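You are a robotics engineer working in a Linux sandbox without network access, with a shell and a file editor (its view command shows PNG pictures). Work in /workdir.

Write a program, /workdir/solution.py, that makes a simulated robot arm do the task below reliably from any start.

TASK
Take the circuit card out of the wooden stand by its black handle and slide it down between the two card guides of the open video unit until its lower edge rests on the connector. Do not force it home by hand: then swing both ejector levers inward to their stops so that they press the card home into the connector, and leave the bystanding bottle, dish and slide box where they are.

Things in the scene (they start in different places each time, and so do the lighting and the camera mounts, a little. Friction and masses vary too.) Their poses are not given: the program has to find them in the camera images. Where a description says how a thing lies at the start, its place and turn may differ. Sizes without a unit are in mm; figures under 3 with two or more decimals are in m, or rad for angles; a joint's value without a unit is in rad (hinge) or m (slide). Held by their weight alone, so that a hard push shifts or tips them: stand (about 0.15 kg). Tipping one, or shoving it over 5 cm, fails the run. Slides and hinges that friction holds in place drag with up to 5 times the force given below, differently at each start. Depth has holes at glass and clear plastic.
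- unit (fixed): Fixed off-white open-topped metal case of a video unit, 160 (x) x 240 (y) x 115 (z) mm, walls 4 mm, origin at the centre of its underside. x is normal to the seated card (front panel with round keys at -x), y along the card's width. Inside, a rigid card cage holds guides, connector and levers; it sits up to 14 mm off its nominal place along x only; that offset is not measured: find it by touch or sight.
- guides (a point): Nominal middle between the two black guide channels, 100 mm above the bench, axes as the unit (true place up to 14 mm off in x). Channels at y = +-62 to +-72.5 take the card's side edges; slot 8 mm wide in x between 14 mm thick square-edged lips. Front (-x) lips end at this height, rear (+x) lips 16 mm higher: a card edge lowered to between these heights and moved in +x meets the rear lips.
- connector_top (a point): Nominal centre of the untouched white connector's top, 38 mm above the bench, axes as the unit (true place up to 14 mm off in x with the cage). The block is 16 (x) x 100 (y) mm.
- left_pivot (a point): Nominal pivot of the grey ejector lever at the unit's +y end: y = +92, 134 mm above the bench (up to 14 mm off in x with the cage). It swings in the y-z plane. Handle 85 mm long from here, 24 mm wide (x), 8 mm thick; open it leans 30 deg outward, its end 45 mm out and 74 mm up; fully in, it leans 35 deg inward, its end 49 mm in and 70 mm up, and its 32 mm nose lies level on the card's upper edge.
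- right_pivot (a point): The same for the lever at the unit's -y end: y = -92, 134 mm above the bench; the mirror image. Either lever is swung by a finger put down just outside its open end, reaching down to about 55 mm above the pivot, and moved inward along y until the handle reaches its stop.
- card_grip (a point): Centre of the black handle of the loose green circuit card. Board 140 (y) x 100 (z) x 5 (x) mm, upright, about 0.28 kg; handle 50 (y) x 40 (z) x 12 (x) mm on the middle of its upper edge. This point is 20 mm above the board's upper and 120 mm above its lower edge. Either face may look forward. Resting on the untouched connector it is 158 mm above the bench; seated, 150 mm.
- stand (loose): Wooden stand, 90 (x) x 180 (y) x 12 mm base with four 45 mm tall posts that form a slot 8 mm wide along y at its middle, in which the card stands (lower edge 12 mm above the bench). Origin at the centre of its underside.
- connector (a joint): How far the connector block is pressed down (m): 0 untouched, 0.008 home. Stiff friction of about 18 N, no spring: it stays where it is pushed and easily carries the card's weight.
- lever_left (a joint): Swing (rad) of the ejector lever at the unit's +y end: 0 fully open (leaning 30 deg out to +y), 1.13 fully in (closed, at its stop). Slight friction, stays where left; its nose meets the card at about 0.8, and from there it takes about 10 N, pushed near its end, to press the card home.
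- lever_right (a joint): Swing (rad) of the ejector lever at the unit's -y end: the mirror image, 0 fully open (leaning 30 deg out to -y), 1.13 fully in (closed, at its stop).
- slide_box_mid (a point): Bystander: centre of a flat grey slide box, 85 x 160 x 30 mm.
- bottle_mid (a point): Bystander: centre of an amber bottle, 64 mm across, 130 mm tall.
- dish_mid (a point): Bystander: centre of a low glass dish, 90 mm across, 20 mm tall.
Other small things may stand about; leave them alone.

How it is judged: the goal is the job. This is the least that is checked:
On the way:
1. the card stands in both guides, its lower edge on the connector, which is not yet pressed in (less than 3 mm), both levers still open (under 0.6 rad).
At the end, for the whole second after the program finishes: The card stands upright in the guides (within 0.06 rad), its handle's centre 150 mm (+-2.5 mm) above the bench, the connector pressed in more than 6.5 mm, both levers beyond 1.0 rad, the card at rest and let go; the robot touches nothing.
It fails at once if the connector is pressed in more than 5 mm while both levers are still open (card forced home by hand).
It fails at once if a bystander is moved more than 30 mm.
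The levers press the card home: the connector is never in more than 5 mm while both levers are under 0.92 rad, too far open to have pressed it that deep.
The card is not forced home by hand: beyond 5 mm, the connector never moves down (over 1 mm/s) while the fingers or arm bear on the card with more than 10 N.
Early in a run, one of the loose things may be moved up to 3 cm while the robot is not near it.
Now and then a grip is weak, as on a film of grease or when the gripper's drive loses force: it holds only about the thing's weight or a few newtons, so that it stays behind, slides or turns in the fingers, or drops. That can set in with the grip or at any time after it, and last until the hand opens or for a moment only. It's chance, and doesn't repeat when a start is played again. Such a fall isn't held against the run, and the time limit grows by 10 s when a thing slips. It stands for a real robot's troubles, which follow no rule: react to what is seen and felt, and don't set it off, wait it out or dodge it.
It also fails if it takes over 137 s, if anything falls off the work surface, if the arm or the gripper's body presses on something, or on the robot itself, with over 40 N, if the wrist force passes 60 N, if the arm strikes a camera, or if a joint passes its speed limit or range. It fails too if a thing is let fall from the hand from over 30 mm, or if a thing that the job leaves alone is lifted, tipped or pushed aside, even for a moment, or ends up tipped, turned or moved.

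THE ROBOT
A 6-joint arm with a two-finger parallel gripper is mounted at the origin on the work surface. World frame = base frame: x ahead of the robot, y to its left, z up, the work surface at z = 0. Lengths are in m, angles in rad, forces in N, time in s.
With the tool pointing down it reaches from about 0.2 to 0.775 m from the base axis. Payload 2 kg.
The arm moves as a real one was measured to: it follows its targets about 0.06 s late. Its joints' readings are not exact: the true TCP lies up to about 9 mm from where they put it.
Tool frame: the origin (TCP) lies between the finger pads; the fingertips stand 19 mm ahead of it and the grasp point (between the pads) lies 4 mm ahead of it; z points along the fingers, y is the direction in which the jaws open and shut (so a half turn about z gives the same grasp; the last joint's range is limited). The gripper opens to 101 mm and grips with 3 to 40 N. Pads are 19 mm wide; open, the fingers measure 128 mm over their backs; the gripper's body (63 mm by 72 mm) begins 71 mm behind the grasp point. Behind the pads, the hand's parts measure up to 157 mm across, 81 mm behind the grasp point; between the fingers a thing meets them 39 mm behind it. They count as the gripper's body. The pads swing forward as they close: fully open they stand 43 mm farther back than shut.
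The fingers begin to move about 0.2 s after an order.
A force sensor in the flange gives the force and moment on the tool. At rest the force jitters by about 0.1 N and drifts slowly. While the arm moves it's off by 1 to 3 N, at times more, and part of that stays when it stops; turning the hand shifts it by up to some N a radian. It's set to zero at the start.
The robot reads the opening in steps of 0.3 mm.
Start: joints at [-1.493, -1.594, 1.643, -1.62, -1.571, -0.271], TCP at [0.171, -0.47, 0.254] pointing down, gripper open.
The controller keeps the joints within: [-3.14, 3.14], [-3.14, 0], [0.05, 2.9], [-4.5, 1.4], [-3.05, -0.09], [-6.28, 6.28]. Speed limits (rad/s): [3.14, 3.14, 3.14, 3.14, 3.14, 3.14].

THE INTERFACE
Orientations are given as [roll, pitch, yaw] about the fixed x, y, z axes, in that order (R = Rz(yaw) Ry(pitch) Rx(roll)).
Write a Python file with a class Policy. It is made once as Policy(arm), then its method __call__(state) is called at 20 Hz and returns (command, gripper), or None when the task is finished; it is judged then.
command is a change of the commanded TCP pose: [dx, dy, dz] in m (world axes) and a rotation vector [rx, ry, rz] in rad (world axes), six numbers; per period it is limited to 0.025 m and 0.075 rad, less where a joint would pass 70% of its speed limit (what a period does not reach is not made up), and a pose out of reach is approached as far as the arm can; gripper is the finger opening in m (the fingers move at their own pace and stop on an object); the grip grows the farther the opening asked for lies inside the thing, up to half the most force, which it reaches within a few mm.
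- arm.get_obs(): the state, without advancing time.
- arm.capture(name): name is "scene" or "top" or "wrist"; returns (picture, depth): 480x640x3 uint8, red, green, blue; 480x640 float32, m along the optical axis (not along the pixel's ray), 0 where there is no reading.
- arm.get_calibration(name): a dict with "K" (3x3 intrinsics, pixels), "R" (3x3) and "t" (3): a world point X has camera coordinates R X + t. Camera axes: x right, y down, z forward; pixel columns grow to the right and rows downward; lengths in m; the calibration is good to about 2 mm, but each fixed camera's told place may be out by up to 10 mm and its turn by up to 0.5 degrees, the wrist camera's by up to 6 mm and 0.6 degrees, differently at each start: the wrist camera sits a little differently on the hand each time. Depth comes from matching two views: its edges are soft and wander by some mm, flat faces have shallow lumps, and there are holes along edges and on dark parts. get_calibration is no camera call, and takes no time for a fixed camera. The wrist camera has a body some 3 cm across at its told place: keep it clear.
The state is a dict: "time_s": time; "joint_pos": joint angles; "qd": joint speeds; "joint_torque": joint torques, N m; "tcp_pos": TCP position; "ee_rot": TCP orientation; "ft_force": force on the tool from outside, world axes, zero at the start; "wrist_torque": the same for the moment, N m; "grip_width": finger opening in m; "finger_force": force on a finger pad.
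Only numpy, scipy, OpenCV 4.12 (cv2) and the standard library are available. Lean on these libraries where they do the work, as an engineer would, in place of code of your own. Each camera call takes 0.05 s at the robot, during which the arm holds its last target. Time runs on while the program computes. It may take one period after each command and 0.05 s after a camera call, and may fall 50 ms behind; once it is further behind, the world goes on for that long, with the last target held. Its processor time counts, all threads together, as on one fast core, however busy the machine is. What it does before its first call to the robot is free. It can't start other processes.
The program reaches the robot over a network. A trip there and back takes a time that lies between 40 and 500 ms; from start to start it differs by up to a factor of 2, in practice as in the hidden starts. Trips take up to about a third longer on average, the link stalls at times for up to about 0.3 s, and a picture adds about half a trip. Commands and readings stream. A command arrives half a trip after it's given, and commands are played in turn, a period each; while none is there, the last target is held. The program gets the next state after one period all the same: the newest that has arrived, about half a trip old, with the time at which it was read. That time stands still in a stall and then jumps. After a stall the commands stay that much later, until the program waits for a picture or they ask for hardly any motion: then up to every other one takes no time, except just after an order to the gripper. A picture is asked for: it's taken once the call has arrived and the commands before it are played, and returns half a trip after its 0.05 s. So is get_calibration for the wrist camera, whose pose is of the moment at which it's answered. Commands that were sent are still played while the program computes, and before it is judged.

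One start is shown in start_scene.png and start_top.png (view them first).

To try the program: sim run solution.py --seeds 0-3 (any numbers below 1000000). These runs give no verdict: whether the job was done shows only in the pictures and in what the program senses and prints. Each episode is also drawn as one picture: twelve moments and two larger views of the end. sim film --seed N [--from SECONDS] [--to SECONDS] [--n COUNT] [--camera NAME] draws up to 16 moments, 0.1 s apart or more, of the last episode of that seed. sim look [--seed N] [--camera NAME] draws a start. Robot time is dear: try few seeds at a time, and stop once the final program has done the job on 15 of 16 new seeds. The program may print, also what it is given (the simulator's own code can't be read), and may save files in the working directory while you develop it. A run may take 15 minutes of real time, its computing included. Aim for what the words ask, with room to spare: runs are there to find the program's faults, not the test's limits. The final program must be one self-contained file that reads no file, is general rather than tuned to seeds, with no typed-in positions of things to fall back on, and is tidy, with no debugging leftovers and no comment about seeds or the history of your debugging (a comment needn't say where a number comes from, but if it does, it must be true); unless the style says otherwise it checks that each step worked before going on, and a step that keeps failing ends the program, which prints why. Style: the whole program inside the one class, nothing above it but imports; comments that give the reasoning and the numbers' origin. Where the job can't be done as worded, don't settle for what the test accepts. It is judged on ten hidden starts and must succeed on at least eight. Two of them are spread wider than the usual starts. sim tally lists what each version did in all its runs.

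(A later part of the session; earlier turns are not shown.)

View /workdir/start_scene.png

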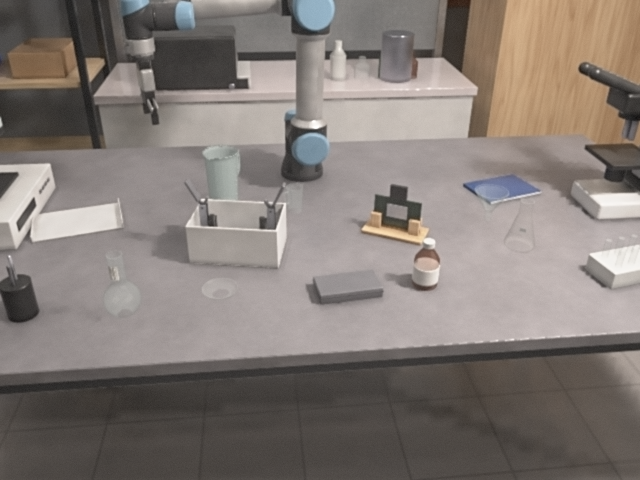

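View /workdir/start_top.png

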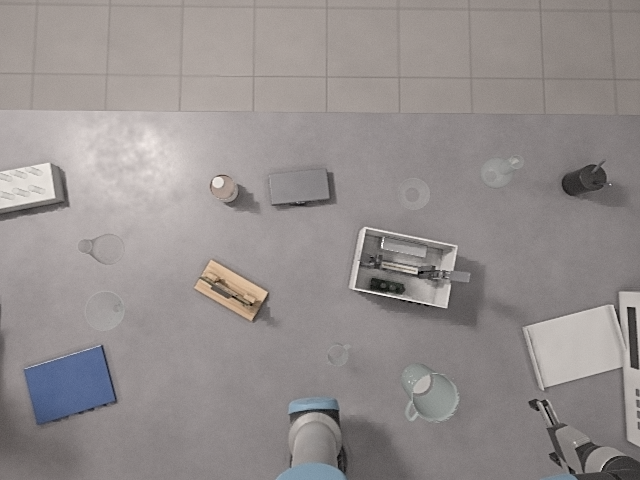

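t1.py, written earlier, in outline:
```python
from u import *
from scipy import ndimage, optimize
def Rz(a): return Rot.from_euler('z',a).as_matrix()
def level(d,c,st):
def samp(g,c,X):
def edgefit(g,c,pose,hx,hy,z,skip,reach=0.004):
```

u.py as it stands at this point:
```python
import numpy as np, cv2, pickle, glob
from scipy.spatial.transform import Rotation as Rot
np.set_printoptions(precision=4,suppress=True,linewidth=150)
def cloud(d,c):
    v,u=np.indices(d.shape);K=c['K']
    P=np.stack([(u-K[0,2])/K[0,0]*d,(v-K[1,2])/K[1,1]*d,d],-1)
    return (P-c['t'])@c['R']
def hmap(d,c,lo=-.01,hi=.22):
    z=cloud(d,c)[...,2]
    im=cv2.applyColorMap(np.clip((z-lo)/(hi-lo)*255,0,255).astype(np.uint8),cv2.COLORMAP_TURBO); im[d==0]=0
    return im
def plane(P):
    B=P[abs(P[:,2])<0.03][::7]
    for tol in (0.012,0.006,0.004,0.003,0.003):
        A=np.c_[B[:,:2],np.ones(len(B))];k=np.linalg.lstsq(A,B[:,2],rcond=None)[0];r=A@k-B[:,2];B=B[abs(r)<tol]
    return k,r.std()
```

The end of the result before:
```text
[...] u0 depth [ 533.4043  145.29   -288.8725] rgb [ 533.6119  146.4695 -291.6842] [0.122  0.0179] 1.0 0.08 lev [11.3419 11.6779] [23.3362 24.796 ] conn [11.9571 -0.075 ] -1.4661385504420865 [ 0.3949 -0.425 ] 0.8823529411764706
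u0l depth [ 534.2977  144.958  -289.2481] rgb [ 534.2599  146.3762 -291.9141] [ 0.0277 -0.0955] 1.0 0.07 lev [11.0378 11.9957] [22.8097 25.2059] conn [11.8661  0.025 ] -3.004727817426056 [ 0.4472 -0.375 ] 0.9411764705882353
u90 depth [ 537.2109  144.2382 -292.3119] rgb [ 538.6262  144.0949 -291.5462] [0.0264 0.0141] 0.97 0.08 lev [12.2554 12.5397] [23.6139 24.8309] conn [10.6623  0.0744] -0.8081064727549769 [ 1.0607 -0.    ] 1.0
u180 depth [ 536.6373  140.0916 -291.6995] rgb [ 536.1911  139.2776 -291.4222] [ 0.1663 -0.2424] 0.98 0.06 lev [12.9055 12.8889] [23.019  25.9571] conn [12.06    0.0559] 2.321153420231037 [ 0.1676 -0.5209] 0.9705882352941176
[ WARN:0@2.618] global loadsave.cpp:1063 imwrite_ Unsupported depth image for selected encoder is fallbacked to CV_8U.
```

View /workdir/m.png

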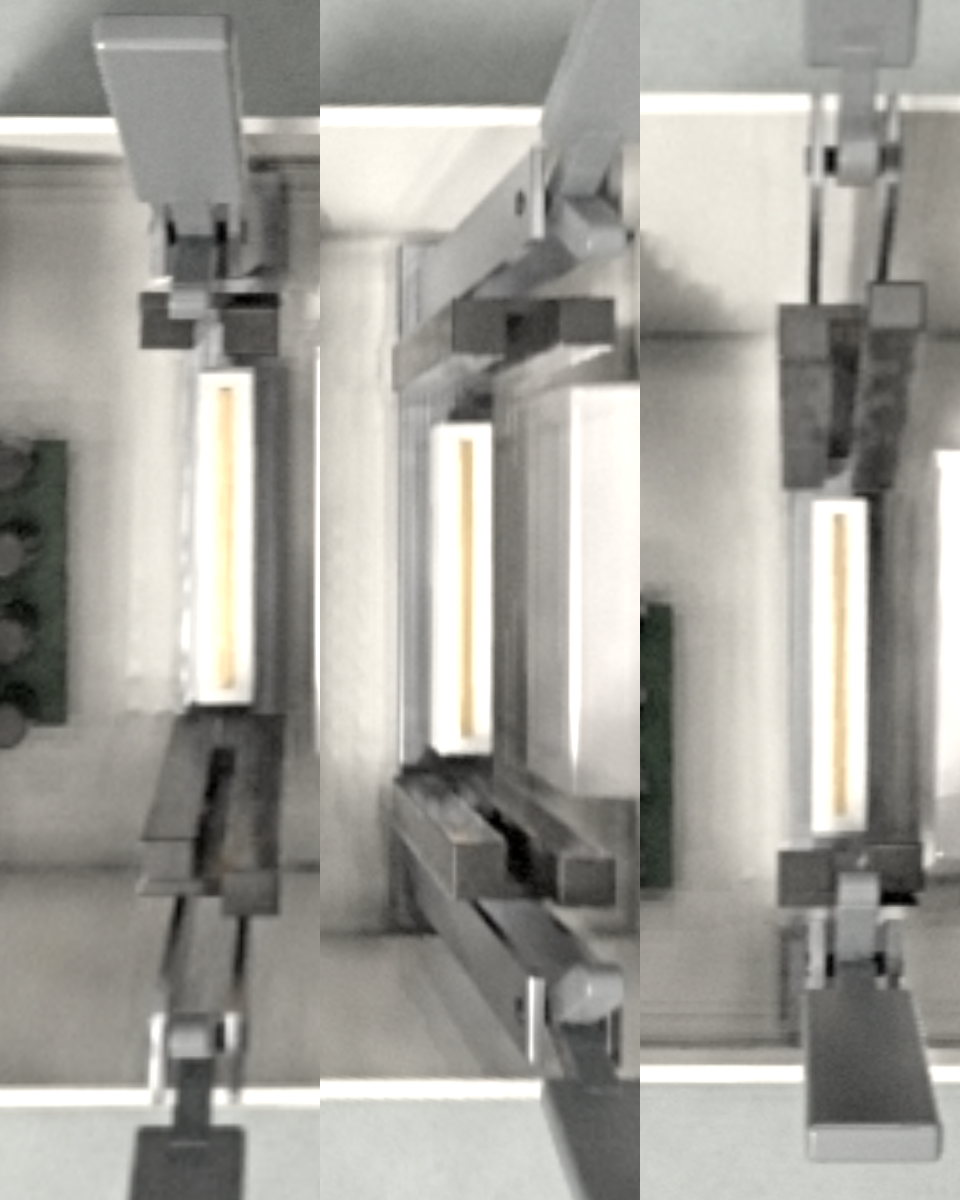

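```bash
cd /workdir; cat > t2.py <<'E'
from t1 import *
def scat(Q,ax,lim,sc=4000,col=None):
    (a0,a1),(b0,b1)=lim
    im=np.full((int((b1-b0)*sc),int((a1-a0)*sc),3),255,np.uint8)
    for v in np.arange(np.ceil(a0*100),a1*100): im[:,int((v/100-a0)*sc)%im.shape[1]]=200 if v else 100
    for v in np.arange(np.ceil(b0*100),b1*100): im[int((b1-v/100)*sc)%im.shape[0]]=200 if v else 100
    i=((Q[:,ax[0]]-a0)*sc).astype(int);j=((b1-Q[:,ax[1]])*sc).astype(int);m=(i>=0)&(j>=0)&(i<im.shape[1]-1)&(j<im.shape[0]-1)
    for a in(0,1):
      for b in (0,1): im[j[m]+a,i[m]+b]=(0,0,200) if col is None else col[m]
    return im
if __name__=='__main__':
 rows=[];r2=[]
 for f in sorted(glob.glob('d/a*')):
  o=pickle.load(open(f,'rb'))['shots'];A=[];N=[];C=[]
  for k in ['u0','u180','u90']:
    im,d,c0,st=o[k];c=level(d,c0,st);P=cloud(d,c)[d>0]
    yaw0=o['u0'][3]['ee_rot'][2]+np.pi/2;U=st['tcp_pos'][:2]
    Q=(P-np.r_[U,0])@Rz(yaw0)
    W=Q[(abs(Q[:,0])<.11)&(abs(Q[:,1])<.145)&(abs(Q[:,2]-.105)<.012)]
    def res(x):
        q=(W-np.r_[x[:2],0])@Rz(x[2]);return np.maximum(abs(q[:,0])-.078,abs(q[:,1])-.118)*1000
    r=optimize.least_squares(res,[0,0,0],loss='soft_l1',x_scale=.001);r=optimize.least_squares(res,r.x,loss='cauchy',f_scale=2,x_scale=.001)
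    p2=edgefit(im.astype(np.float32).mean(2),c,np.r_[U+Rz(yaw0)[:2,:2]@r.x[:2],yaw0+r.x[2]],.08,.12,.115,.035)[0]
    Q=(P-np.r_[p2[:2],0])@Rz(p2[2]);A.append(Q)
    R=Rot.from_euler('xyz',st['ee_rot']).as_matrix()
    toT=lambda X:(((X@c['R'].T+c['t'])-c0['t'])@c0['R']-st['tcp_pos'])@R
    a=toT(np.r_[p2[:2],0.115]);N.append(toT(np.r_[p2[:2],-1+.115])-a);C.append(a)
  Q=np.vstack(A);x0=np.median(Q[(Q[:,2]>.17)&(Q[:,2]<.2)&(abs(Q[:,0])<.04)&(abs(Q[:,1])<.15),0])
  rows.append(scat(Q[abs(Q[:,0]-x0)<.004],(1,2),((-.16,.16),(.08,.22))))
  L=Rot.align_vectors([[0,0,1]],[N[0]+N[1]])[0].as_matrix();off=L@(C[0]+C[1])/2;off[2]=0
  for k in ['u0','u180','u90','c90','c0','c0shut']:
    im,d,c0,st=o[k];R=Rot.from_euler('xyz',st['ee_rot']).as_matrix()
    T=((cloud(d,c0)[d>0]-st['tcp_pos'])@R)@L.T-off
    if k in('u0','c0shut'): r2.append(np.vstack([scat(T[T[:,2]<.03],(1,2),((-.09,.09),(-.09,.03)),2600),scat(T[T[:,2]<.03],(1,0),((-.09,.09),(-.03,.04)),2600),scat(T[T[:,2]<.03],(0,2),((-.09,.09),(-.09,.03)),2600)]))
    w=st['grip_width']/2;out=[]
    for s in (1,-1):
        F=T[(T[:,2]<.03)&(s*T[:,1]>w+.002)&(s*T[:,1]<w+.009)&(abs(T[:,0])<.02)]
        tip=np.percentile(F[:,2],99.5);out+=[tip,np.median(F[(F[:,2]>tip-.022)&(F[:,2]<tip-.005),0])]
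    print(k,np.array(out)*1000)
 cv2.imwrite('m.png',np.vstack(rows));cv2.imwrite('m2.png',np.hstack(r2))
E
python3 t2.py
```

View /workdir/m.png

View /workdir/m2.png

```text
u0 [-18.9471  10.1836 -18.9106  10.2277]
u180 [-17.3938  10.3519 -18.7577  10.1324]
u90 [-17.825    9.9119 -20.06    10.1764]
c90 [-17.9411   9.9985 -20.2815  10.1807]
c0 [17.3157 10.3924 14.0387 10.3123]
c0shut [14.659  10.3129 15.7229 10.4144]
u0 [-22.0387   9.965  -26.53    10.2715]
u180 [-21.7106   9.8905 -22.3956  10.149 ]
u90 [-22.4528  10.0567 -18.6027   9.9524]
c90 [-21.5066  10.0543 -17.3014   9.9376]
c0 [18.6447  9.7087  7.4295 10.0787]
c0shut [16.1857 10.1922 16.1816 10.4173]
```

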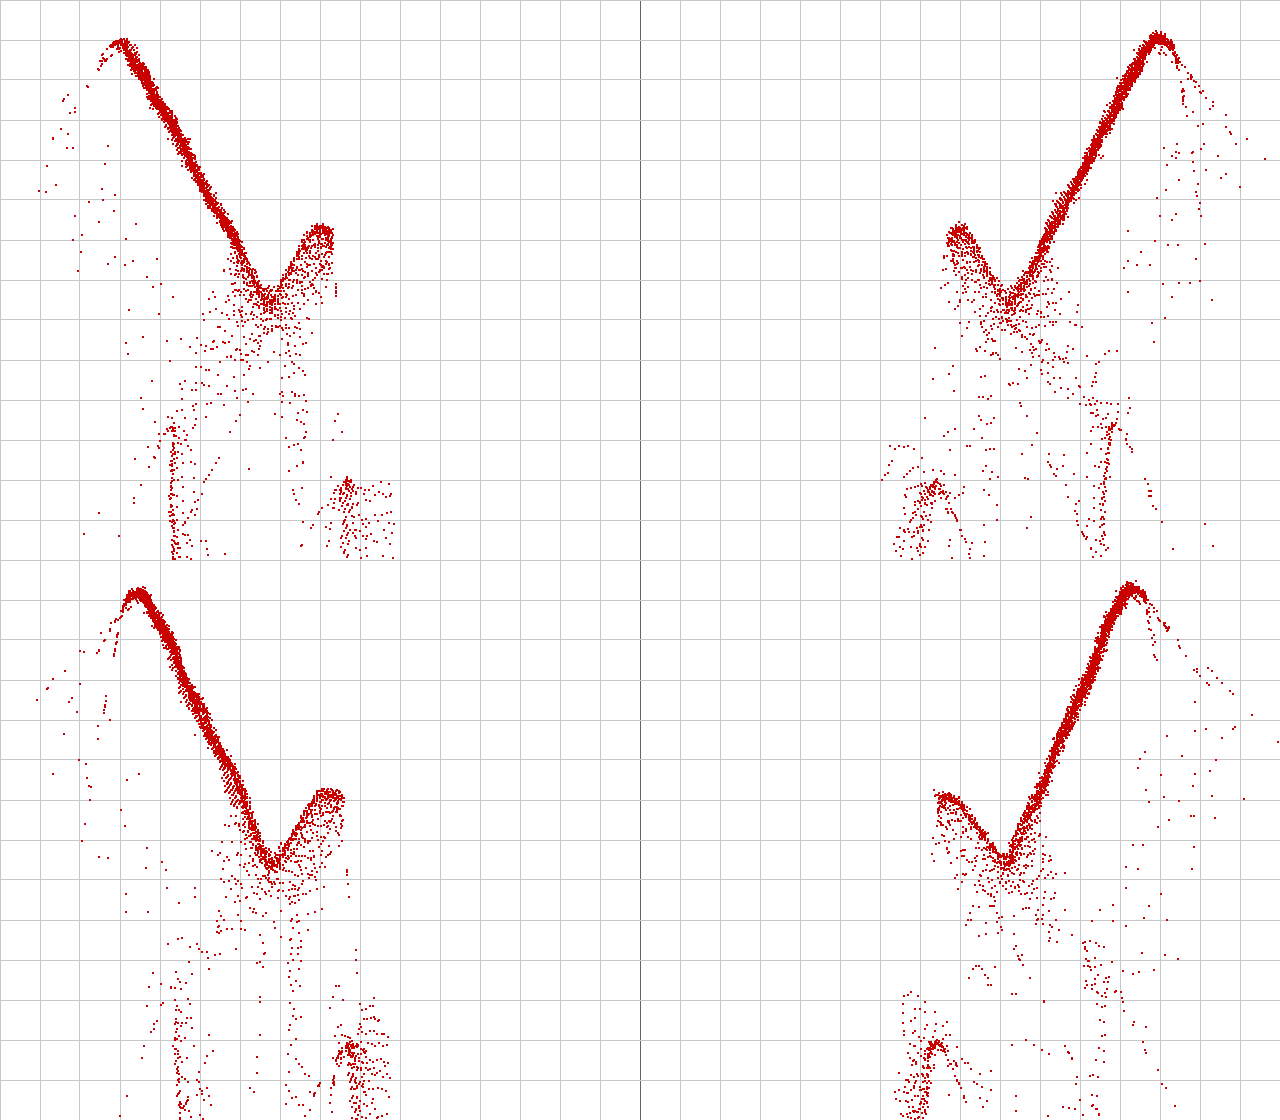

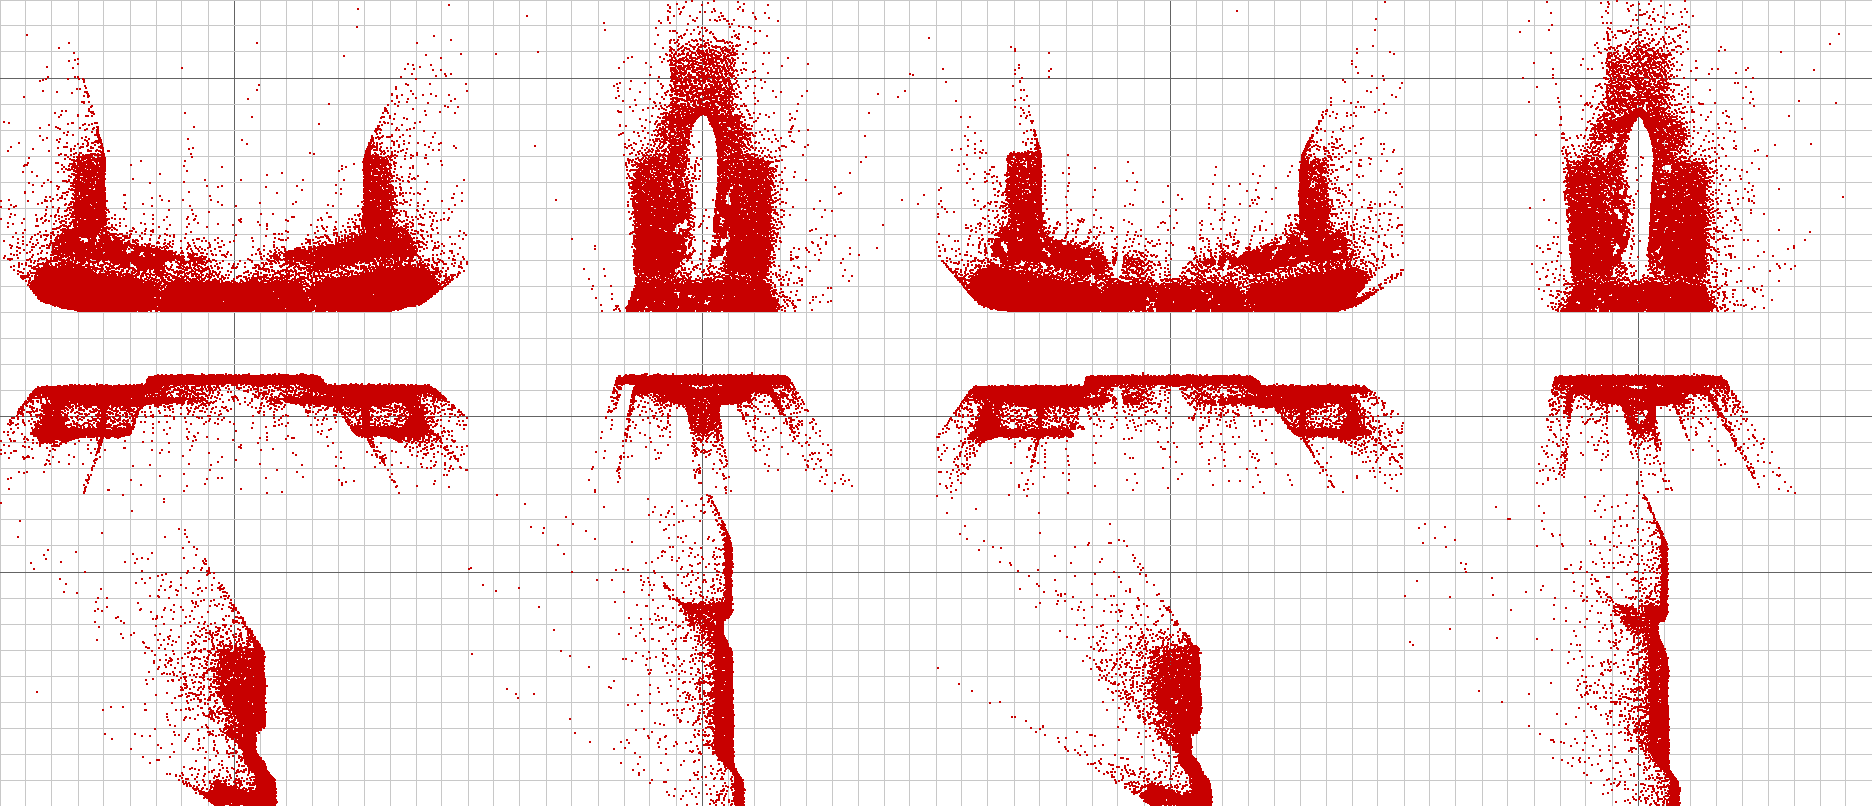

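```bash
cd /workdir; cat >> u.py <<'E'
def plot(t,series,W=1800,H=260):
    ims=[]
    for name,Y in series:
        Y=np.array(Y,float).reshape(len(t),-1);lo,hi=Y.min(),Y.max()+1e-9
        im=np.full((H,W,3),255,np.uint8);x=((t-t[0])/(t[-1]-t[0])*(W-60)+55)
        for s in np.arange(np.ceil(t[0]),t[-1],1 if t[-1]-t[0]<45 else 5):
            xx=int(np.interp(s,t,x));im[:,xx]=225;cv2.putText(im,'%d'%s,(xx,H-3),0,.4,(0,0,0))
        for v in np.linspace(lo,hi,6):
            yy=int(H-15-(v-lo)/(hi-lo)*(H-30));im[yy]=225;cv2.putText(im,'%.4g'%v,(0,yy),0,.4,(0,0,0))
        for j in range(Y.shape[1]):
            cv2.polylines(im,[np.c_[x,H-15-(Y[:,j]-lo)/(hi-lo)*(H-30)].astype(np.int32)],False,[(0,0,220),(0,160,0),(220,0,0)][j%3])
        cv2.putText(im,name,(70,14),0,.5,(0,0,0));ims.append(im)
    return np.vstack(ims)
def logplot(f,t0=0,t1=999,out='m.png'):
    L=[l for l in pickle.load(open(f,'rb'))['log'] if t0<=l[0]['time_s']<=t1];g=lambda k:np.array([l[0][k] for l in L]);t=g('time_s')
    cv2.imwrite(out,plot(t,[('pos-mean',g('tcp_pos')-g('tcp_pos').mean(0)),('force',g('ft_force')),('torque',g('wrist_torque')),('grip',g('grip_width')),('ff',g('finger_force'))]))
E
python3 -c "
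from u import *
logplot('d/a1799215815687419936.pkl')"
```

View /workdir/m.png

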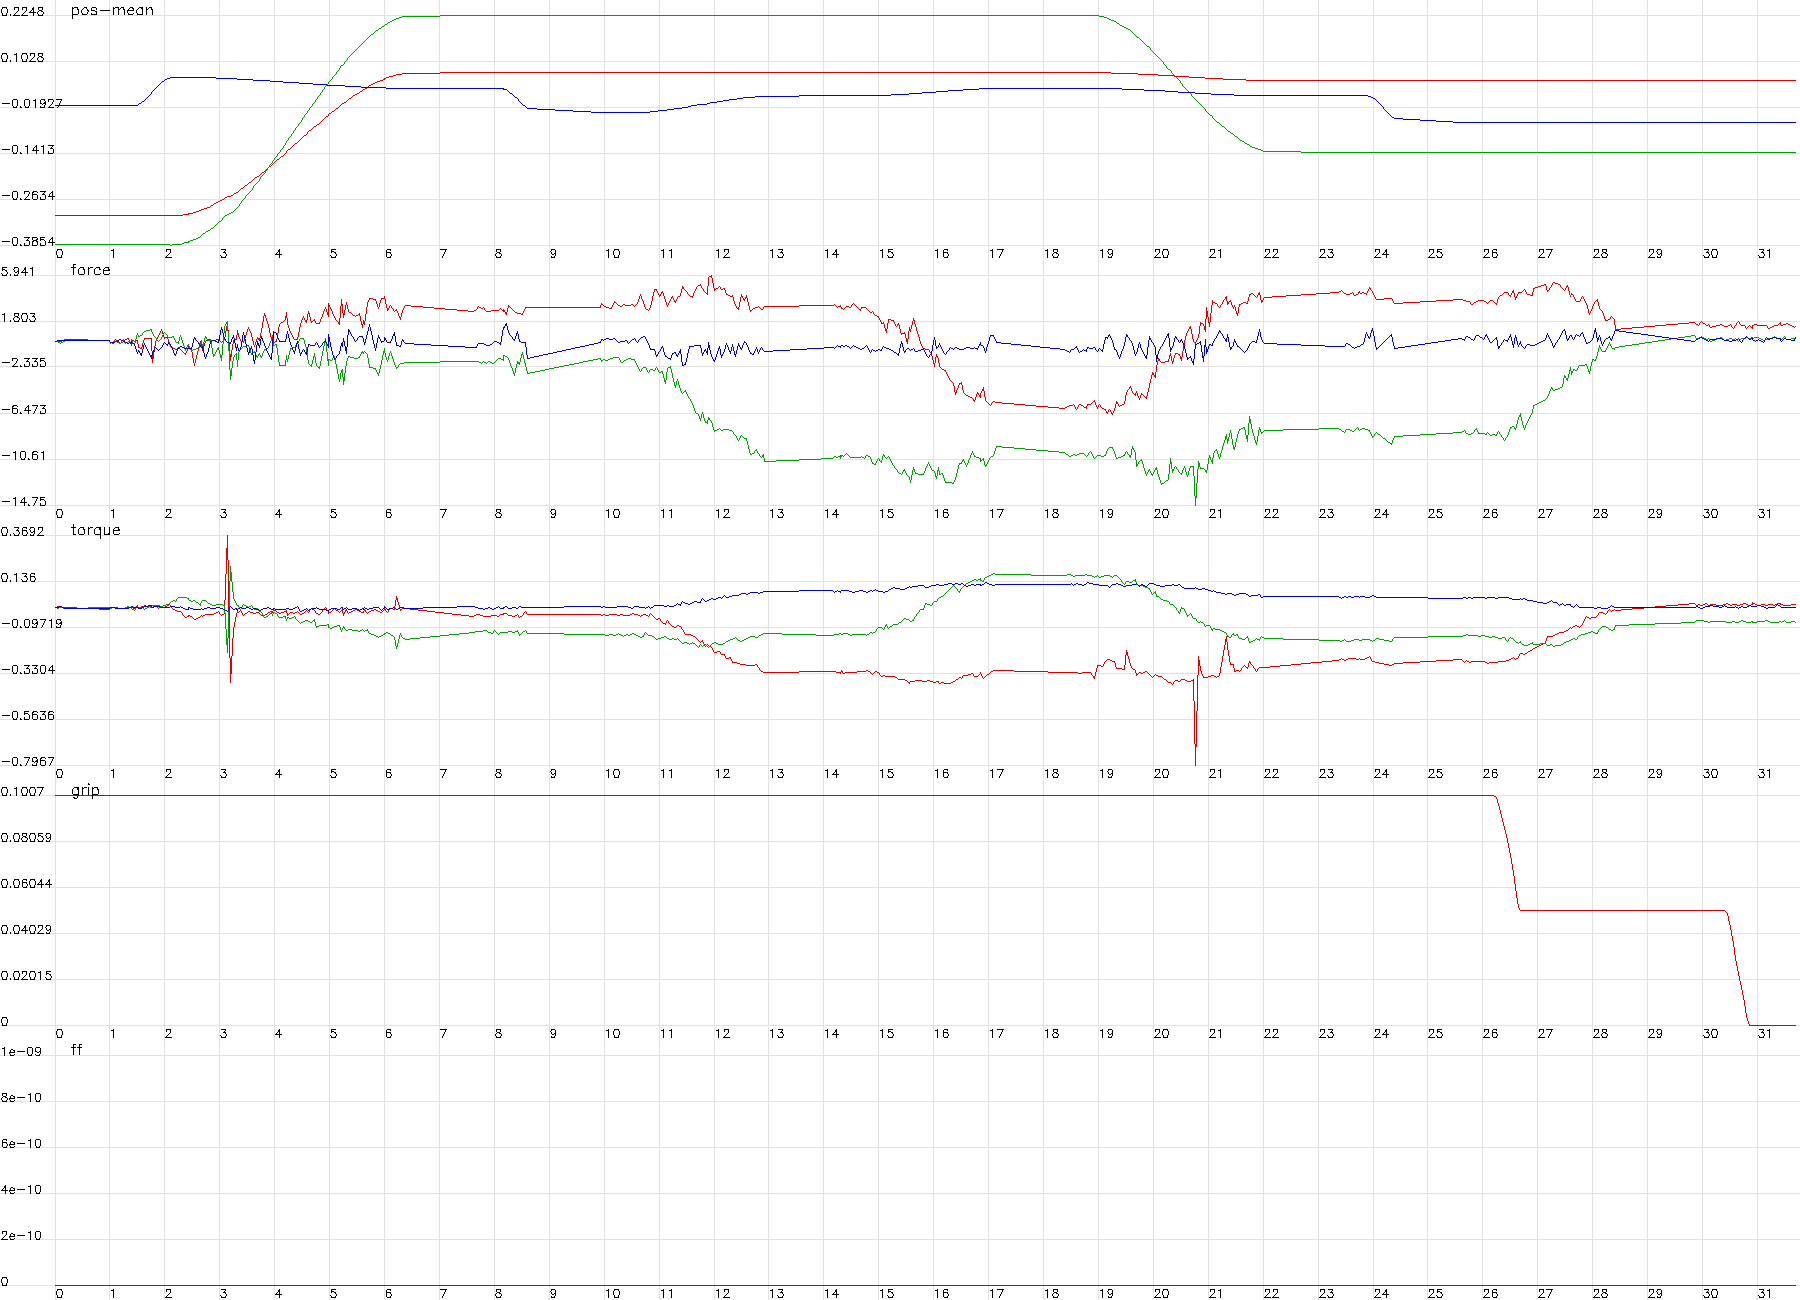

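```bash
cd /workdir; cat > v1.py <<'E'
from types import SimpleNamespace
import cv2
import numpy as np
from scipy import ndimage, optimize
from scipy.spatial.transform import Rotation


class Policy:
    DT = 0.05
    class Failure(Exception):
        pass

    def __init__(self, arm):
        self.arm = arm
        self.grip = 0.101
        self.steps = None
        self.tilt = np.eye(3)
        self.rise = 0.0

    def __call__(self, state):
        self.state = state
        if self.steps is None:
            self.pos, self.rot = self.told_pose(state)
            self.steps = self.run()
        try:
            return next(self.steps), self.grip
        except StopIteration:
            return None
        except self.Failure as why:
            print("stopped:", why)
            return None

    @staticmethod
    def rz(a):
        return Rotation.from_euler("z", a).as_matrix()

    @staticmethod
    def told_pose(state):
        return np.array(state["tcp_pos"]), Rotation.from_euler("xyz", state["ee_rot"]).as_matrix()

    def to_world(self, pose, pts):
        return np.asarray(pts) @ self.rz(pose[2]).T + [pose[0], pose[1], 0]

    def to_local(self, pose, pts):
        return (np.asarray(pts) - [pose[0], pose[1], 0]) @ self.rz(pose[2])

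    # motion
    def path(self, pos, rot, speed, smooth=True):
        p0, r0 = self.pos, self.rot
        shift, turn = pos - p0, Rotation.from_matrix(rot @ r0.T).as_rotvec()
        dist, ang = np.linalg.norm(shift), np.linalg.norm(turn)
        k = 1.5 if smooth else 1
        T = max(k * dist / speed, k * ang / 1.4, np.sqrt(6 * dist / 1.0), np.sqrt(6 * ang / 4), self.DT)
        for u in np.linspace(0, 1, int(np.ceil(T / self.DT)) + 1)[1:]:
            if smooth:
                u = u * u * (3 - 2 * u)
            p, r = p0 + u * shift, Rotation.from_rotvec(u * turn).as_matrix() @ r0
            cmd = np.r_[p - self.pos, Rotation.from_matrix(r @ self.rot.T).as_rotvec()]
            self.pos, self.rot = p, r
            yield cmd

    def go(self, pose, point, turn=-np.pi / 2, speed=0.3, smooth=True):
        pos = self.to_world(pose, point) + [0, 0, self.rise]
        rot = self.tilt.T @ Rotation.from_euler("xyz", [np.pi, 0, pose[2] + turn]).as_matrix()
        yield from self.path(pos, rot, speed, smooth)

    def hold(self, seconds):
        for _ in range(round(seconds / self.DT)):
            yield np.zeros(6)

    def settle(self):
        yield from self.hold(0.2)
        self.arm.get_calibration("wrist")
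        self.state = self.arm.get_obs()

    # vision
    @staticmethod
    def unproject(depth, K):
        v, u = np.nonzero(depth > 0)
        d = depth[v, u]
        return np.c_[(u - K[0, 2]) / K[0, 0] * d, (v - K[1, 2]) / K[1, 1] * d, d]

    def bench_plane(self, pts):
        near = pts[::16]
        near = near[np.abs(near[:, 2]) < 0.035]
        A = np.c_[near[:, :2], np.ones(len(near))]
        k = np.array([0, 0, np.median(near[:, 2])])
        for tol in (0.015, 0.008, 0.005, 0.003, 0.003):
            on = np.abs(A @ k - near[:, 2]) < tol
            k = np.linalg.lstsq(A[on], near[on, 2], rcond=None)[0]
        return k

    def look(self):
        yield from self.hold(0.25)
        rgb, depth = self.arm.capture("wrist")
        self.state = self.arm.get_obs()
        return self.make_view(rgb, depth, self.state)

    def make_view(self, rgb, depth, state):
        pos, rot = self.told_pose(state)
        in_tool = self.unproject(depth, self.K) @ self.eye_rot.T + self.eye_pos
        k = self.bench_plane(in_tool @ rot.T + pos)
        self.tilt = Rotation.align_vectors([[0, 0, 1]], [[-k[0], -k[1], 1]])[0].as_matrix()
        self.rise = k @ [pos[0], pos[1], 1]
        pos, rot = pos - [0, 0, self.rise], self.tilt @ rot
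        return SimpleNamespace(rgb=rgb, grey=rgb.mean(2, dtype=np.float32), depth=depth, in_tool=in_tool, pts=in_tool @ rot.T + pos, pos=pos, rot=rot)

    def sample(self, view, image, pts):
        cam = ((pts - view.pos) @ view.rot - self.eye_pos) @ self.eye_rot @ self.K.T
        return ndimage.map_coordinates(image, [cam[..., 1] / cam[..., 2], cam[..., 0] / cam[..., 2]], order=1, mode="nearest")

    def survey(self):
        rgb, depth = self.arm.capture("top")
        cal = self.arm.get_calibration("top")
        pts = (self.unproject(depth, cal["K"]) - cal["t"]) @ cal["R"]
        r = np.hypot(pts[:, 0], pts[:, 1])
        pts = pts[(r > 0.15) & (r < 0.95) & (pts[:, 0] > 0.05)]
        pts[:, 2] -= np.c_[pts[:, :2], np.ones(len(pts))] @ self.bench_plane(pts)
        cell, origin = 0.005, np.array([0.0, -1.0])
        def raster(lo, hi):
            g = np.zeros((200, 400), np.float32)
            ij = np.rint((pts[(pts[:, 2] > lo) & (pts[:, 2] < hi), :2] - origin) / cell).astype(int)
            g[ij[:, 0], ij[:, 1]] = 1
            return cv2.dilate(g, np.ones((3, 3)))
        ax = np.arange(-36, 37) * cell
        gx, gy = np.meshgrid(ax, ax, indexing="ij")
        wx, wy = np.meshgrid(np.arange(200) * cell + origin[0], np.arange(400) * cell + origin[1], indexing="ij")
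        def match(layers, allowed):
            best = (-np.inf, None)
            for a in np.radians(np.arange(-90, 90, 5)):
                x, y = np.abs(gx * np.cos(a) + gy * np.sin(a)), np.abs(gy * np.cos(a) - gx * np.sin(a))
                score = 0
                for g, f in layers:
                    score = score + cv2.filter2D(g, -1, sum(w * m / m.sum() for w, m in f(x, y)).astype(np.float32), borderType=cv2.BORDER_CONSTANT)
                score = np.where(allowed, score, -9)
                i = np.unravel_index(score.argmax(), score.shape)
                if score[i] > best[0]:
                    best = (score[i], np.array([wx[i], wy[i], a]))
            return best
        reach = np.hypot(wx, wy) < 0.8
        def rim(x, y):
            d = np.maximum(x - 0.078, y - 0.118)
            return [(1, np.abs(d) < 0.005), (-0.5, (d > 0.02) & (d < 0.035)), (-0.5, (d < -0.025) & (x > 0.04))]
        def tips(x, y):
            return [(0.5, (x < 0.015) & (np.abs(y - 0.118) < 0.012))]
        su, unit = match([(raster(0.065, 0.13), rim), (raster(0.16, 0.23), tips)], reach)
        def board(x, y):
            d = np.maximum(x - 0.003, y - 0.07)
            return [(1, d < 0), (-2, (d > 0.02) & (d < 0.035))]
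        def handle(x, y):
            return [(0.5, (x < 0.006) & (y < 0.025))]
        sc, card = match([(raster(0.075, 0.17), board), (raster(0.125, 0.17), handle)], reach & (np.hypot(wx - unit[0], wy - unit[1]) > 0.12))
        print("survey", su, unit, sc, card)
        return unit, card

    def fit_outline(self, view, pose, hx, hy, z, skip, reach):
        pts, normals = [], []
        for s in (1, -1):
            for y in np.arange(-hy + 0.008, hy - 0.007, 0.006):
                pts.append([s * hx, y, z]); normals.append([s, 0, 0])
            for x in np.arange(-hx + 0.004, hx - 0.003, 0.004):
                if abs(x) >= skip:
                    pts.append([x, s * hy, z]); normals.append([0, s, 0])
        pts, normals = np.array(pts), np.array(normals, float)
        steps = np.arange(-reach, reach, 1e-4)
        A = np.c_[normals[:, :2], np.cross(pts, normals)[:, 2], np.abs(normals[:, :2])]
        for _ in range(2):
            prof = self.sample(view, view.grey, self.to_world(pose, pts[:, None] + normals[:, None] * steps[:, None]))
            off = steps[ndimage.gaussian_filter1d(prof, 6, axis=1, order=1).argmin(1)]
            fit = optimize.least_squares(lambda x: A @ x - off, np.zeros(5), lambda x: A.copy(), loss="cauchy", f_scale=3e-4, x_scale=1e-3, gtol=1e-12)
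            pose = np.r_[self.to_world(pose, [*fit.x[:2], 0])[:2], pose[2] + fit.x[2]]
        return pose, np.mean(np.abs(fit.fun) < 7e-4), fit.x[3:]

    def fit_pose(self, pts, pose, distance):
        pts = pts[::max(1, len(pts) // 1500)]
        for scale in (0.008, 0.002):
            pose = optimize.least_squares(lambda p: distance(self.to_local(p, pts)), pose, loss="cauchy", f_scale=scale, x_scale=[1e-3, 1e-3, 1e-2], gtol=1e-12, ftol=1e-5).x
        return pose

    def find_case(self, view, guess):
        q = self.to_local(guess, view.pts)
        near = (np.abs(q[:, 0]) < 0.115) & (np.abs(q[:, 1]) < 0.15) & (np.abs(q[:, 2] - 0.105) < 0.012)
        pose = self.fit_pose(view.pts[near], guess, lambda q: np.maximum(np.abs(q[:, 0]) - 0.078, np.abs(q[:, 1]) - 0.118))
        pose, agree, fat = self.fit_outline(view, pose, 0.08, 0.12, 0.115, 0.035, 0.004)
        print("case", pose, agree, fat)
        return pose

    def cage_offset(self, view, case):
        q = self.to_local(case, view.pts)
        xs = [np.percentile(q[(np.abs(q[:, 0]) < 0.035) & (np.abs(s * q[:, 1] - 0.11) < 0.03) & (np.abs(q[:, 2] - 0.18) < 0.015), 0], [5, 95]).mean() for s in (1, -1)]
        guess = np.r_[self.to_world(case, [np.mean(xs), 0, 0])[:2], case[2]]
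        pose, agree, fat = self.fit_outline(view, guess, 0.008, 0.05, 0.038, 0, 0.003)
        off = self.to_local(case, [pose[0], pose[1], 0])
        print("cage", xs, off, agree, fat)
        return off[0]

    def calibrate(self, views, cases):
        axis = sum(-v.rot[2] for v in views)
        fix = Rotation.align_vectors([[0, 0, 1]], [axis])[0].as_matrix()
        shift = fix @ np.mean([(np.r_[c[:2], 0.115] - v.pos) @ v.rot for v, c in zip(views, cases)], 0)
        shift[2] = 0
        hand = np.vstack([v.in_tool[v.in_tool[:, 2] < 0.02] for v in views]) @ fix.T - shift
        x, y, z = hand.T
        links = [np.median(hand[(np.abs(s * y - 0.055) < 0.012) & (z < -0.072) & (np.abs(x - 0.011) < 0.003)], 0) for s in (1, -1)]
        yaw = np.arctan2(links[0][0] - links[1][0], links[0][1] - links[1][1])
        side = (np.abs(np.abs(y) - 0.056) < 0.004) & (np.abs(x - 0.010) < 0.0015) & (z > -0.045) & (z < -0.01)
        tip = np.percentile(z[side], 98)
        print("eye", np.degrees(Rotation.from_matrix(fix).as_rotvec()), shift, np.degrees(yaw), links, tip)
        self.eye_rot = self.rz(yaw) @ fix @ self.eye_rot
        self.eye_pos = self.rz(yaw) @ (fix @ self.eye_pos - shift)

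    @staticmethod
    def box_distance(q, centre, half):
        d = np.abs(q - centre) - half
        return np.linalg.norm(np.maximum(d, 0), axis=-1) + np.minimum(d.max(-1), 0)

    def card_distance(self, q):
        return np.minimum(self.box_distance(q, [0, 0, 0], [0.006, 0.025, 0.02]), self.box_distance(q, [0, 0, -0.07], [0.0025, 0.07, 0.05]))

    def find_card(self, view, guess):
        q = self.to_local(guess, view.pts)
        near = (np.abs(q[:, 0]) < 0.06) & (np.abs(q[:, 1]) < 0.12) & (q[:, 2] > 0.095) & (q[:, 2] < 0.16) & (view.in_tool[:, 2] > 0.02)
        top = view.pts[near & (q[:, 2] > 0.14)]
        pose = self.fit_pose(view.pts[near], np.r_[np.median(top[:, :2], 0), guess[2]], lambda q: self.card_distance(q - [0, 0, 0.132]))
        print("card", pose, near.sum(), np.percentile(top[:, 2], [50, 80]))
        return pose

    def run(self):
        cal = self.arm.get_calibration("wrist")
        self.K = cal["K"]
        self.eye_rot = self.rot.T @ cal["R"].T
        self.eye_pos = self.rot.T @ (-cal["R"].T @ cal["t"] - self.pos)
        unit, card = self.survey()
        yield from self.path(self.pos + [0, 0, 0.06], self.rot, 0.3)
        yield from self.go(unit, [0, 0, 0.30], -np.pi * 0.9)
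        yield from self.go(unit, [0, 0, 0.30], -np.pi * 1.5)
        views, cases = [], []
        for half in (0, 1):
            if half:
                self.tilt, self.rise = np.eye(3), 0
                yield from self.go(unit, [0, 0, 0.30], -np.pi * 0.51)
                yield from self.go(unit, [0, 0, 0.30])
            views.append((yield from self.look()))
            cases.append(self.find_case(views[-1], unit))
        off = np.mean([self.cage_offset(v, c) for v, c in zip(views, cases)])
        self.calibrate(views, cases)
        v = self.make_view(views[1].rgb, views[1].depth, self.state)
        unit = self.find_case(v, cases[1])
        site = self.tilt, self.rise
        yield from self.go(card, [0, 0, 0.28], -np.pi)
        yield from self.go(card, [0, 0, 0.20], -np.pi)
        card = self.find_card((yield from self.look()), card)
        yield from self.go(card, [0, 0, 0.19])
        c2 = self.find_card((yield from self.look()), card)
        d = self.to_local(c2, [card[0], card[1], 0])
        print("card diff", d)
        card = np.r_[self.to_world(c2, [0, d[1], 0])[:2], (c2[2] + card[2]) / 2]
        self.grip = 0.04
        yield from self.hold(0.4)
        yield from self.go(card, [0, 0, 0.136], speed=0.1)
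        yield from self.look()
        self.grip = 0.0
        yield from self.hold(0.8)
        yield from self.look()
        yield from self.go(card, [0, 0, 0.16], speed=0.06)
        yield from self.look()
        yield from self.go(card, [0, 0, 0.36], speed=0.2)
        self.tilt, self.rise = site
        yield from self.go(unit, [off, 0, 0.36], speed=0.25)
        v = yield from self.look()
        unit = self.find_case(v, unit)
        yield from self.go(unit, [off - 0.002, 0, 0.124 + 0.125], speed=0.1)
        v = yield from self.look()
        unit = self.find_case(v, unit)
        yield from self.go(unit, [off - 0.002, 0, 0.124 + 0.108], speed=0.04)
        yield from self.go(unit, [off, 0, 0.124 + 0.106], speed=0.02)
        yield from self.go(unit, [off, 0, 0.124 + 0.097], speed=0.01)
        yield from self.settle()
        print(self.state["ft_force"])
        yield from self.go(unit, [off, 0, 0.124 + 0.041], speed=0.04)
        yield from self.look()
        f0 = self.state["ft_force"]
        for z in np.arange(0.0405, 0.035, -0.0005):
            yield from self.go(unit, [off, 0, 0.124 + z])
            yield from self.settle()
            print(z, self.state["ft_force"] - f0, self.state["tcp_pos"] - self.pos)
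            if (self.state["ft_force"] - f0)[2] > 5:
                break
        self.grip = 0.04
        yield from self.hold(0.7)
        yield from self.go(unit, [off, 0, 0.29], speed=0.15)
        yield from self.look()
        self.grip = 0
        for s in (1, -1):
            yield from self.go(unit, [off, s * 0.165, 0.26])
            yield from self.go(unit, [off, s * 0.165, 0.209], speed=0.1)
            yield from self.settle()
            f0 = self.state["ft_force"]
            yield from self.go(unit, [off, s * 0.095, 0.209], speed=0.06)
            yield from self.go(unit, [off, s * 0.076, 0.209], speed=0.015, smooth=False)
            for y in np.arange(0.075, 0.06, -0.001):
                yield from self.go(unit, [off, s * y, 0.209])
                yield from self.settle()
                f = (self.state["ft_force"] - f0) @ self.rz(unit[2])
                print(y, f, (self.state["tcp_pos"] - self.pos) @ self.rz(unit[2]))
                if np.linalg.norm(f) > 28:
                    break
            yield from self.go(unit, [off, s * (y + 0.01), 0.209], speed=0.05)
            yield from self.go(unit, [off, s * (y + 0.01), 0.26], speed=0.15)
        self.grip = 0.101
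        yield from self.go(unit, [off, 0, 0.28])
        yield from self.look()
E
cat > wrap.txt <<'E'


import pickle as _pk, time as _tm
np.set_printoptions(precision=4, suppress=True, linewidth=170)
_Base = Policy
class Policy(_Base):
    def __init__(self, arm):
        me = self; self._log = []; self._shots = []
        class A:
            def __getattr__(s, n): return getattr(arm, n)
            def capture(s, n):
                r = arm.capture(n)
                me._shots.append(dict(cam=n, rgb=r[0], depth=r[1], st=arm.get_obs(), cal=None if n == 'wrist' else arm.get_calibration(n),
                    attrs={k: v for k, v in vars(me).items() if isinstance(v, (np.ndarray, float, int, tuple))}))
                return r
        super().__init__(A())
    def __call__(self, st):
        try:
            r = super().__call__(st)
        except Exception:
            import traceback; print(traceback.format_exc()); r = None
        self._log.append((st, self.pos.copy(), self.grip))
        if r is None or (st['time_s'] > 134 and not hasattr(self, '_d')):
            self._d = 1
            f = '/workdir/d/r%d.pkl' % (_tm.time_ns() // 1000 % 10**11); print(f, 'end', st['time_s'], 'shots', [round(s['st']['time_s'],1) for s in self._shots])
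            _pk.dump(dict(log=self._log, shots=self._shots), open(f, 'wb'))
        return r
E
cat v1.py wrap.txt > dev.py; time sim run dev.py --seeds 0-1
```

```text
seed 0: ran (86.13 s, 0.42 s of it while the program computed)
  peaks (forces smoothed over 0.04 s; joint_speed as a share of its limit): {'wrist_N': 26.9, 'joint_speed': 0.51}
  printed:
    survey 1.0358076 [ 0.545   0.145  -0.3491] 1.4354838 [ 0.53   -0.225   0.0873]
    case [ 0.5359  0.1392 -0.2914] 1.0 [ 0.0002 -0.0002]
    case [ 0.5338  0.1465 -0.2913] 1.0 [ 0.0001 -0.0001]
    cage [np.float64(0.012824980966946098), np.float64(0.012506091948504622)] [ 0.012  -0.0001  0.    ] 1.0 [ 0.0002 -0.0007]
    cage [np.float64(0.01172511316256655), np.float64(0.011951194066524413)] [0.0122 0.     0.    ] 1.0 [ 0.     -0.0002]
    eye [-0.5146  0.1526  0.    ] [-0.0031  0.0022  0.    ] 0.025695178629485373 [array([ 0.0102,  0.0544, -0.0846]), array([ 0.0101, -0.0545, -0.0848])] -0.03000500109853113
    case [ 0.5349  0.1428 -0.2918] 1.0 [ 0.0001 -0.0001]
    card [ 0.5251 -0.2214  0.1161] 4675 [0.1511 0.152 ]
    card [ 0.5244 -0.2226  0.1283] 2878 [0.1515 0.1523]
    card diff [0.0009 0.0011 0.    ]
    case [ 0.5341  0.1427 -0.2918] 0.9833333333333333 [ 0.0002 -0.0001]
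    case [ 0.5353  0.1428 -0.2926] 0.875 [-0.     -0.0001]
    [ 3.2175 -2.2685 -3.0541]
    0.0405 [ 0.0546 -0.1794  0.1634] [-0.0002  0.     -0.0003]
    0.04 [-0.2017  0.4778 -0.1899] [-0.0002  0.     -0.0003]
    0.0395 [-0.5506  0.443   0.2373] [-0.0002  0.     -0.0003]
    0.039 [-0.4299  0.6405 -0.0303] [-0.0002  0.     -0.0003]
    0.0385 [-0.5125  0.0288  0.8695] [-0.0001 -0.     -0.0002]
    0.038 [-0.9678  0.08    6.3067] [ 0.     -0.      0.0002]
    0.075 [ 0.3969 11.9247 -5.4302] [-0.0004  0.0015 -0.0001]
    0.074 [ 0.7508 12.076  -5.2968] [-0.0004  0.0015 -0.0001]
    0.073 [ 0.4439 12.123  -4.6562] [-0.0004  0.0015 -0.0001]
    0.072 [ 0.0147 12.3687 -4.9654] [-0.0004  0.0016 -0.0001]
    0.071 [-0.191  11.9267 -4.4448] [-0.0004  0.0015 -0.0001]
    0.06999999999999999 [ 0.0978 11.7132 -4.1397] [-0.0004  0.0015 -0.0001]
    0.06899999999999999 [-0.2947 11.9822 -4.0638] [-0.0004  0.0015 -0.    ]
    0.06799999999999999 [-0.0111 12.0098 -4.1061] [-0.0004  0.0015 -0.    ]
    0.06699999999999999 [-0.2389 12.4501 -4.0947] [-0.0004  0.0015 -0.    ]
    0.06599999999999999 [-0.392  12.4114 -4.1312] [-0.0004  0.0016 -0.    ]
    0.06499999999999999 [-0.3884 12.7287 -3.6983] [-0.0004  0.0016  0.    ]
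    0.06399999999999999 [ 0.0317 12.2956 -3.5257] [-0.0004  0.0016 -0.    ]
    0.06299999999999999 [ 0.5773 15.0442 -4.4241] [-0.0004  0.0019  0.    ]
    0.061999999999999986 [ 1.1809 20.23   -5.641 ] [-0.0005  0.0026  0.0001]
    0.060999999999999985 [ 2.1179 26.2558 -6.892 ] [-0.0005  0.0032  0.0001]
    0.075 [-0.1524 -5.6162 -1.6401] [-0.     -0.0005 -0.0002]
    0.074 [-0.3513 -5.2809 -1.4616] [-0.     -0.0005 -0.0002]
    0.073 [-0.4546 -5.2054 -1.5289] [ 0.     -0.0005 -0.0001]
    0.072 [-0.2737 -5.1155 -1.5233] [ 0.     -0.0005 -0.0001]
    0.071 [-0.5306 -5.0245 -1.4702] [-0.     -0.0005 -0.0001]
    0.06999999999999999 [-0.5006 -5.0316 -1.6245] [ 0.     -0.0005 -0.0001]
    0.06899999999999999 [-0.1909 -5.2298 -1.4009] [ 0.     -0.0006 -0.0001]
    0.06799999999999999 [-0.3969 -6.2507 -1.4293] [ 0.     -0.0007 -0.0002]
    0.06699999999999999 [-0.665  -7.3937 -1.7974] [ 0.     -0.0008 -0.0002]
    0.06599999999999999 [-0.1515 -8.1791 -1.4871] [ 0.     -0.0009 -0.0002]
    0.06499999999999999 [-0.316  -8.6868 -1.6582] [ 0.     -0.001  -0.0002]
    0.06399999999999999 [  0.0206 -10.3605  -1.4192] [ 0.     -0.0012 -0.0002]
    0.06299999999999999 [ -0.864  -15.8975  -0.7134] [ 0.0001 -0.0019 -0.0003]
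    0.061999999999999986 [ -1.607  -21.8326   0.28  ] [ 0.0001 -0.0026 -0.0003]
    0.060999999999999985 [ -2.6425 -27.2894   1.4391] [ 0.0001 -0.0033 -0.0003]
    /workdir/d/r16292987755.pkl end 83.8167 shots [1.0, 8.6, 13.1, 16.8, 19.5, 21.8, 23.6, 25.2, 30.0, 32.7, 38.7, 46.3, 84.6]
seed 1: ran (78.45 s, 0.46 s of it while the program computed)
  peaks (forces smoothed over 0.04 s; joint_speed as a share of its limit): {'wrist_N': 32.02, 'joint_speed': 0.52}
  printed:
    survey 1.166594 [ 0.49   -0.26    0.2618] 1.5 [0.565  0.265  0.0873]
    case [ 0.5032 -0.2738  0.2685] 1.0 [0.0004 0.0002]
    case [ 0.5085 -0.267   0.269 ] 1.0 [0.0003 0.0002]
    cage [np.float64(-0.013374368003204623), np.float64(-0.012803820940266024)] [-0.0135 -0.0003  0.    ] 1.0 [ 0.0001 -0.0004]
    cage [np.float64(-0.013906317839043163), np.float64(-0.013449413666117831)] [-0.0133 -0.0004  0.    ] 1.0 [ 0.0001 -0.0005]
    eye [-0.1781  0.1913  0.    ] [-0.0026 -0.0034  0.    ] 0.1157461242914941 [array([ 0.0104,  0.0545, -0.0837]), array([ 0.0102, -0.0544, -0.0837])] -0.029094980469480742
    case [ 0.5058 -0.2705  0.267 ] 1.0 [0.0003 0.0002]
    card [0.577  0.2522 0.2477] 4821 [0.1514 0.1524]
    card [0.5764 0.2529 0.2442] 2726 [0.1519 0.1525]
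    card diff [ 0.0004 -0.0008  0.    ]
    case [ 0.5052 -0.2699  0.2673] 0.95 [0.0004 0.0003]
    case [ 0.5061 -0.2708  0.2669] 0.925 [0.0003 0.0002]
    [-0.8132  0.1886  0.6867]
    0.0405 [-0.1776 -0.2209  0.2459] [-0.  0. -0.]
    0.04 [ 0.1479 -0.5412  0.0032] [-0.  0. -0.]
    0.0395 [ 0.1906 -0.0842 -0.3888] [-0.  0. -0.]
    0.039 [ 0.0007 -0.2817 -0.289 ] [-0.  0.  0.]
    0.0385 [ 0.5375 -0.5752 -0.5677] [-0.  0.  0.]
    0.038 [ 0.4767 -0.8585 -0.4764] [ 0.  0. -0.]
    0.0375 [ 0.4729 -0.8571 -0.4703] [-0.  0. -0.]
    0.037 [ 0.0798 -0.507  -0.1329] [-0. -0.  0.]
    0.0365 [ 0.3    -0.5855 -0.1524] [-0.  0. -0.]
    0.036 [ 0.52   -0.7636  0.0604] [-0. -0.  0.]
    0.0355 [ 0.4145 -0.6561  0.0886] [-0.  0.  0.]
    0.075 [ 0.0119  1.6779 -0.6165] [-0.      0.0003 -0.0001]
    0.074 [-0.4041  2.2824 -0.8253] [-0.      0.0003 -0.0002]
    0.073 [-0.3092  2.2413 -0.971 ] [-0.      0.0003 -0.0002]
    0.072 [-0.0414  2.6211 -0.9585] [-0.      0.0003 -0.0001]
    0.071 [ 0.1556  2.3908 -0.8923] [ 0.      0.0003 -0.0001]
    0.06999999999999999 [-0.2583  2.3923 -1.1213] [-0.      0.0003 -0.0002]
    0.06899999999999999 [-0.117   2.5329 -1.1409] [ 0.      0.0003 -0.0001]
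    0.06799999999999999 [-0.0906  2.5228 -1.6994] [-0.      0.0003 -0.0001]
    0.06699999999999999 [ 0.3236  2.4923 -1.2741] [ 0.      0.0003 -0.0002]
    0.06599999999999999 [ 0.2861  2.3728 -1.4478] [-0.      0.0003 -0.0001]
    0.06499999999999999 [ 0.3557  4.1562 -0.6044] [ 0.      0.0005 -0.0002]
    0.06399999999999999 [-0.9037 10.5185  1.787 ] [ 0.0001  0.0012 -0.0002]
    0.06299999999999999 [-1.5768 17.0514  5.1169] [ 0.0001  0.0018 -0.0003]
    0.061999999999999986 [-2.5574 23.4713  8.3682] [ 0.0002  0.0025 -0.0004]
    0.060999999999999985 [-3.928  29.5302 10.8686] [ 0.0002  0.0032 -0.0004]
    0.075 [-0.3245 -2.2426 -0.9062] [-0.     -0.0002  0.0001]
    0.074 [-0.2213 -1.7384 -0.9561] [-0.0001 -0.0002  0.    ]
    0.073 [-0.0172 -2.1515 -0.5696] [-0.     -0.0002  0.0001]
    0.072 [ 0.2083 -1.8384 -0.7688] [-0.     -0.0002  0.0001]
    0.071 [ 0.1958 -1.6994 -0.7386] [-0.0001 -0.0002  0.    ]
    0.06999999999999999 [ 0.1739 -2.2607 -0.3758] [-0.     -0.0002  0.    ]
    0.06899999999999999 [-0.0669 -2.2191 -0.6768] [-0.     -0.0002  0.0001]
    0.06799999999999999 [ 0.0823 -2.1842 -0.4296] [-0.     -0.0002  0.0001]
    0.06699999999999999 [ 0.2183 -2.1853 -0.6409] [-0.     -0.0002  0.0001]
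    0.06599999999999999 [ 0.522  -4.4765 -1.2193] [-0.0001 -0.0005  0.0001]
    0.06499999999999999 [ 1.3048 -8.972  -1.5598] [-0.0001 -0.0011  0.0003]
    0.06399999999999999 [  1.8329 -14.0264  -2.7412] [-0.0002 -0.0017  0.0005]
    0.06299999999999999 [  1.9799 -18.8945  -3.5311] [-0.0003 -0.0023  0.0007]
    0.061999999999999986 [  2.5897 -24.5148  -4.7043] [-0.0003 -0.0029  0.0008]
    0.060999999999999985 [  3.2249 -29.7822  -6.2534] [-0.0004 -0.0035  0.001 ]
    /workdir/d/r16288461575.pkl end 76.4833 shots [0.6, 6.2, 10.5, 14.7, 17.3, 19.4, 20.8, 22.2, 27.7, 30.0, 35.6, 44.8, 77.0]
seed 0 drawn, picture: /workdir/pics/film_6_0.png
seed 1 drawn, picture: /workdir/pics/film_6_1.png
2 run

real	2m7.981s
user	0m0.059s
sys	0m0.032s
```

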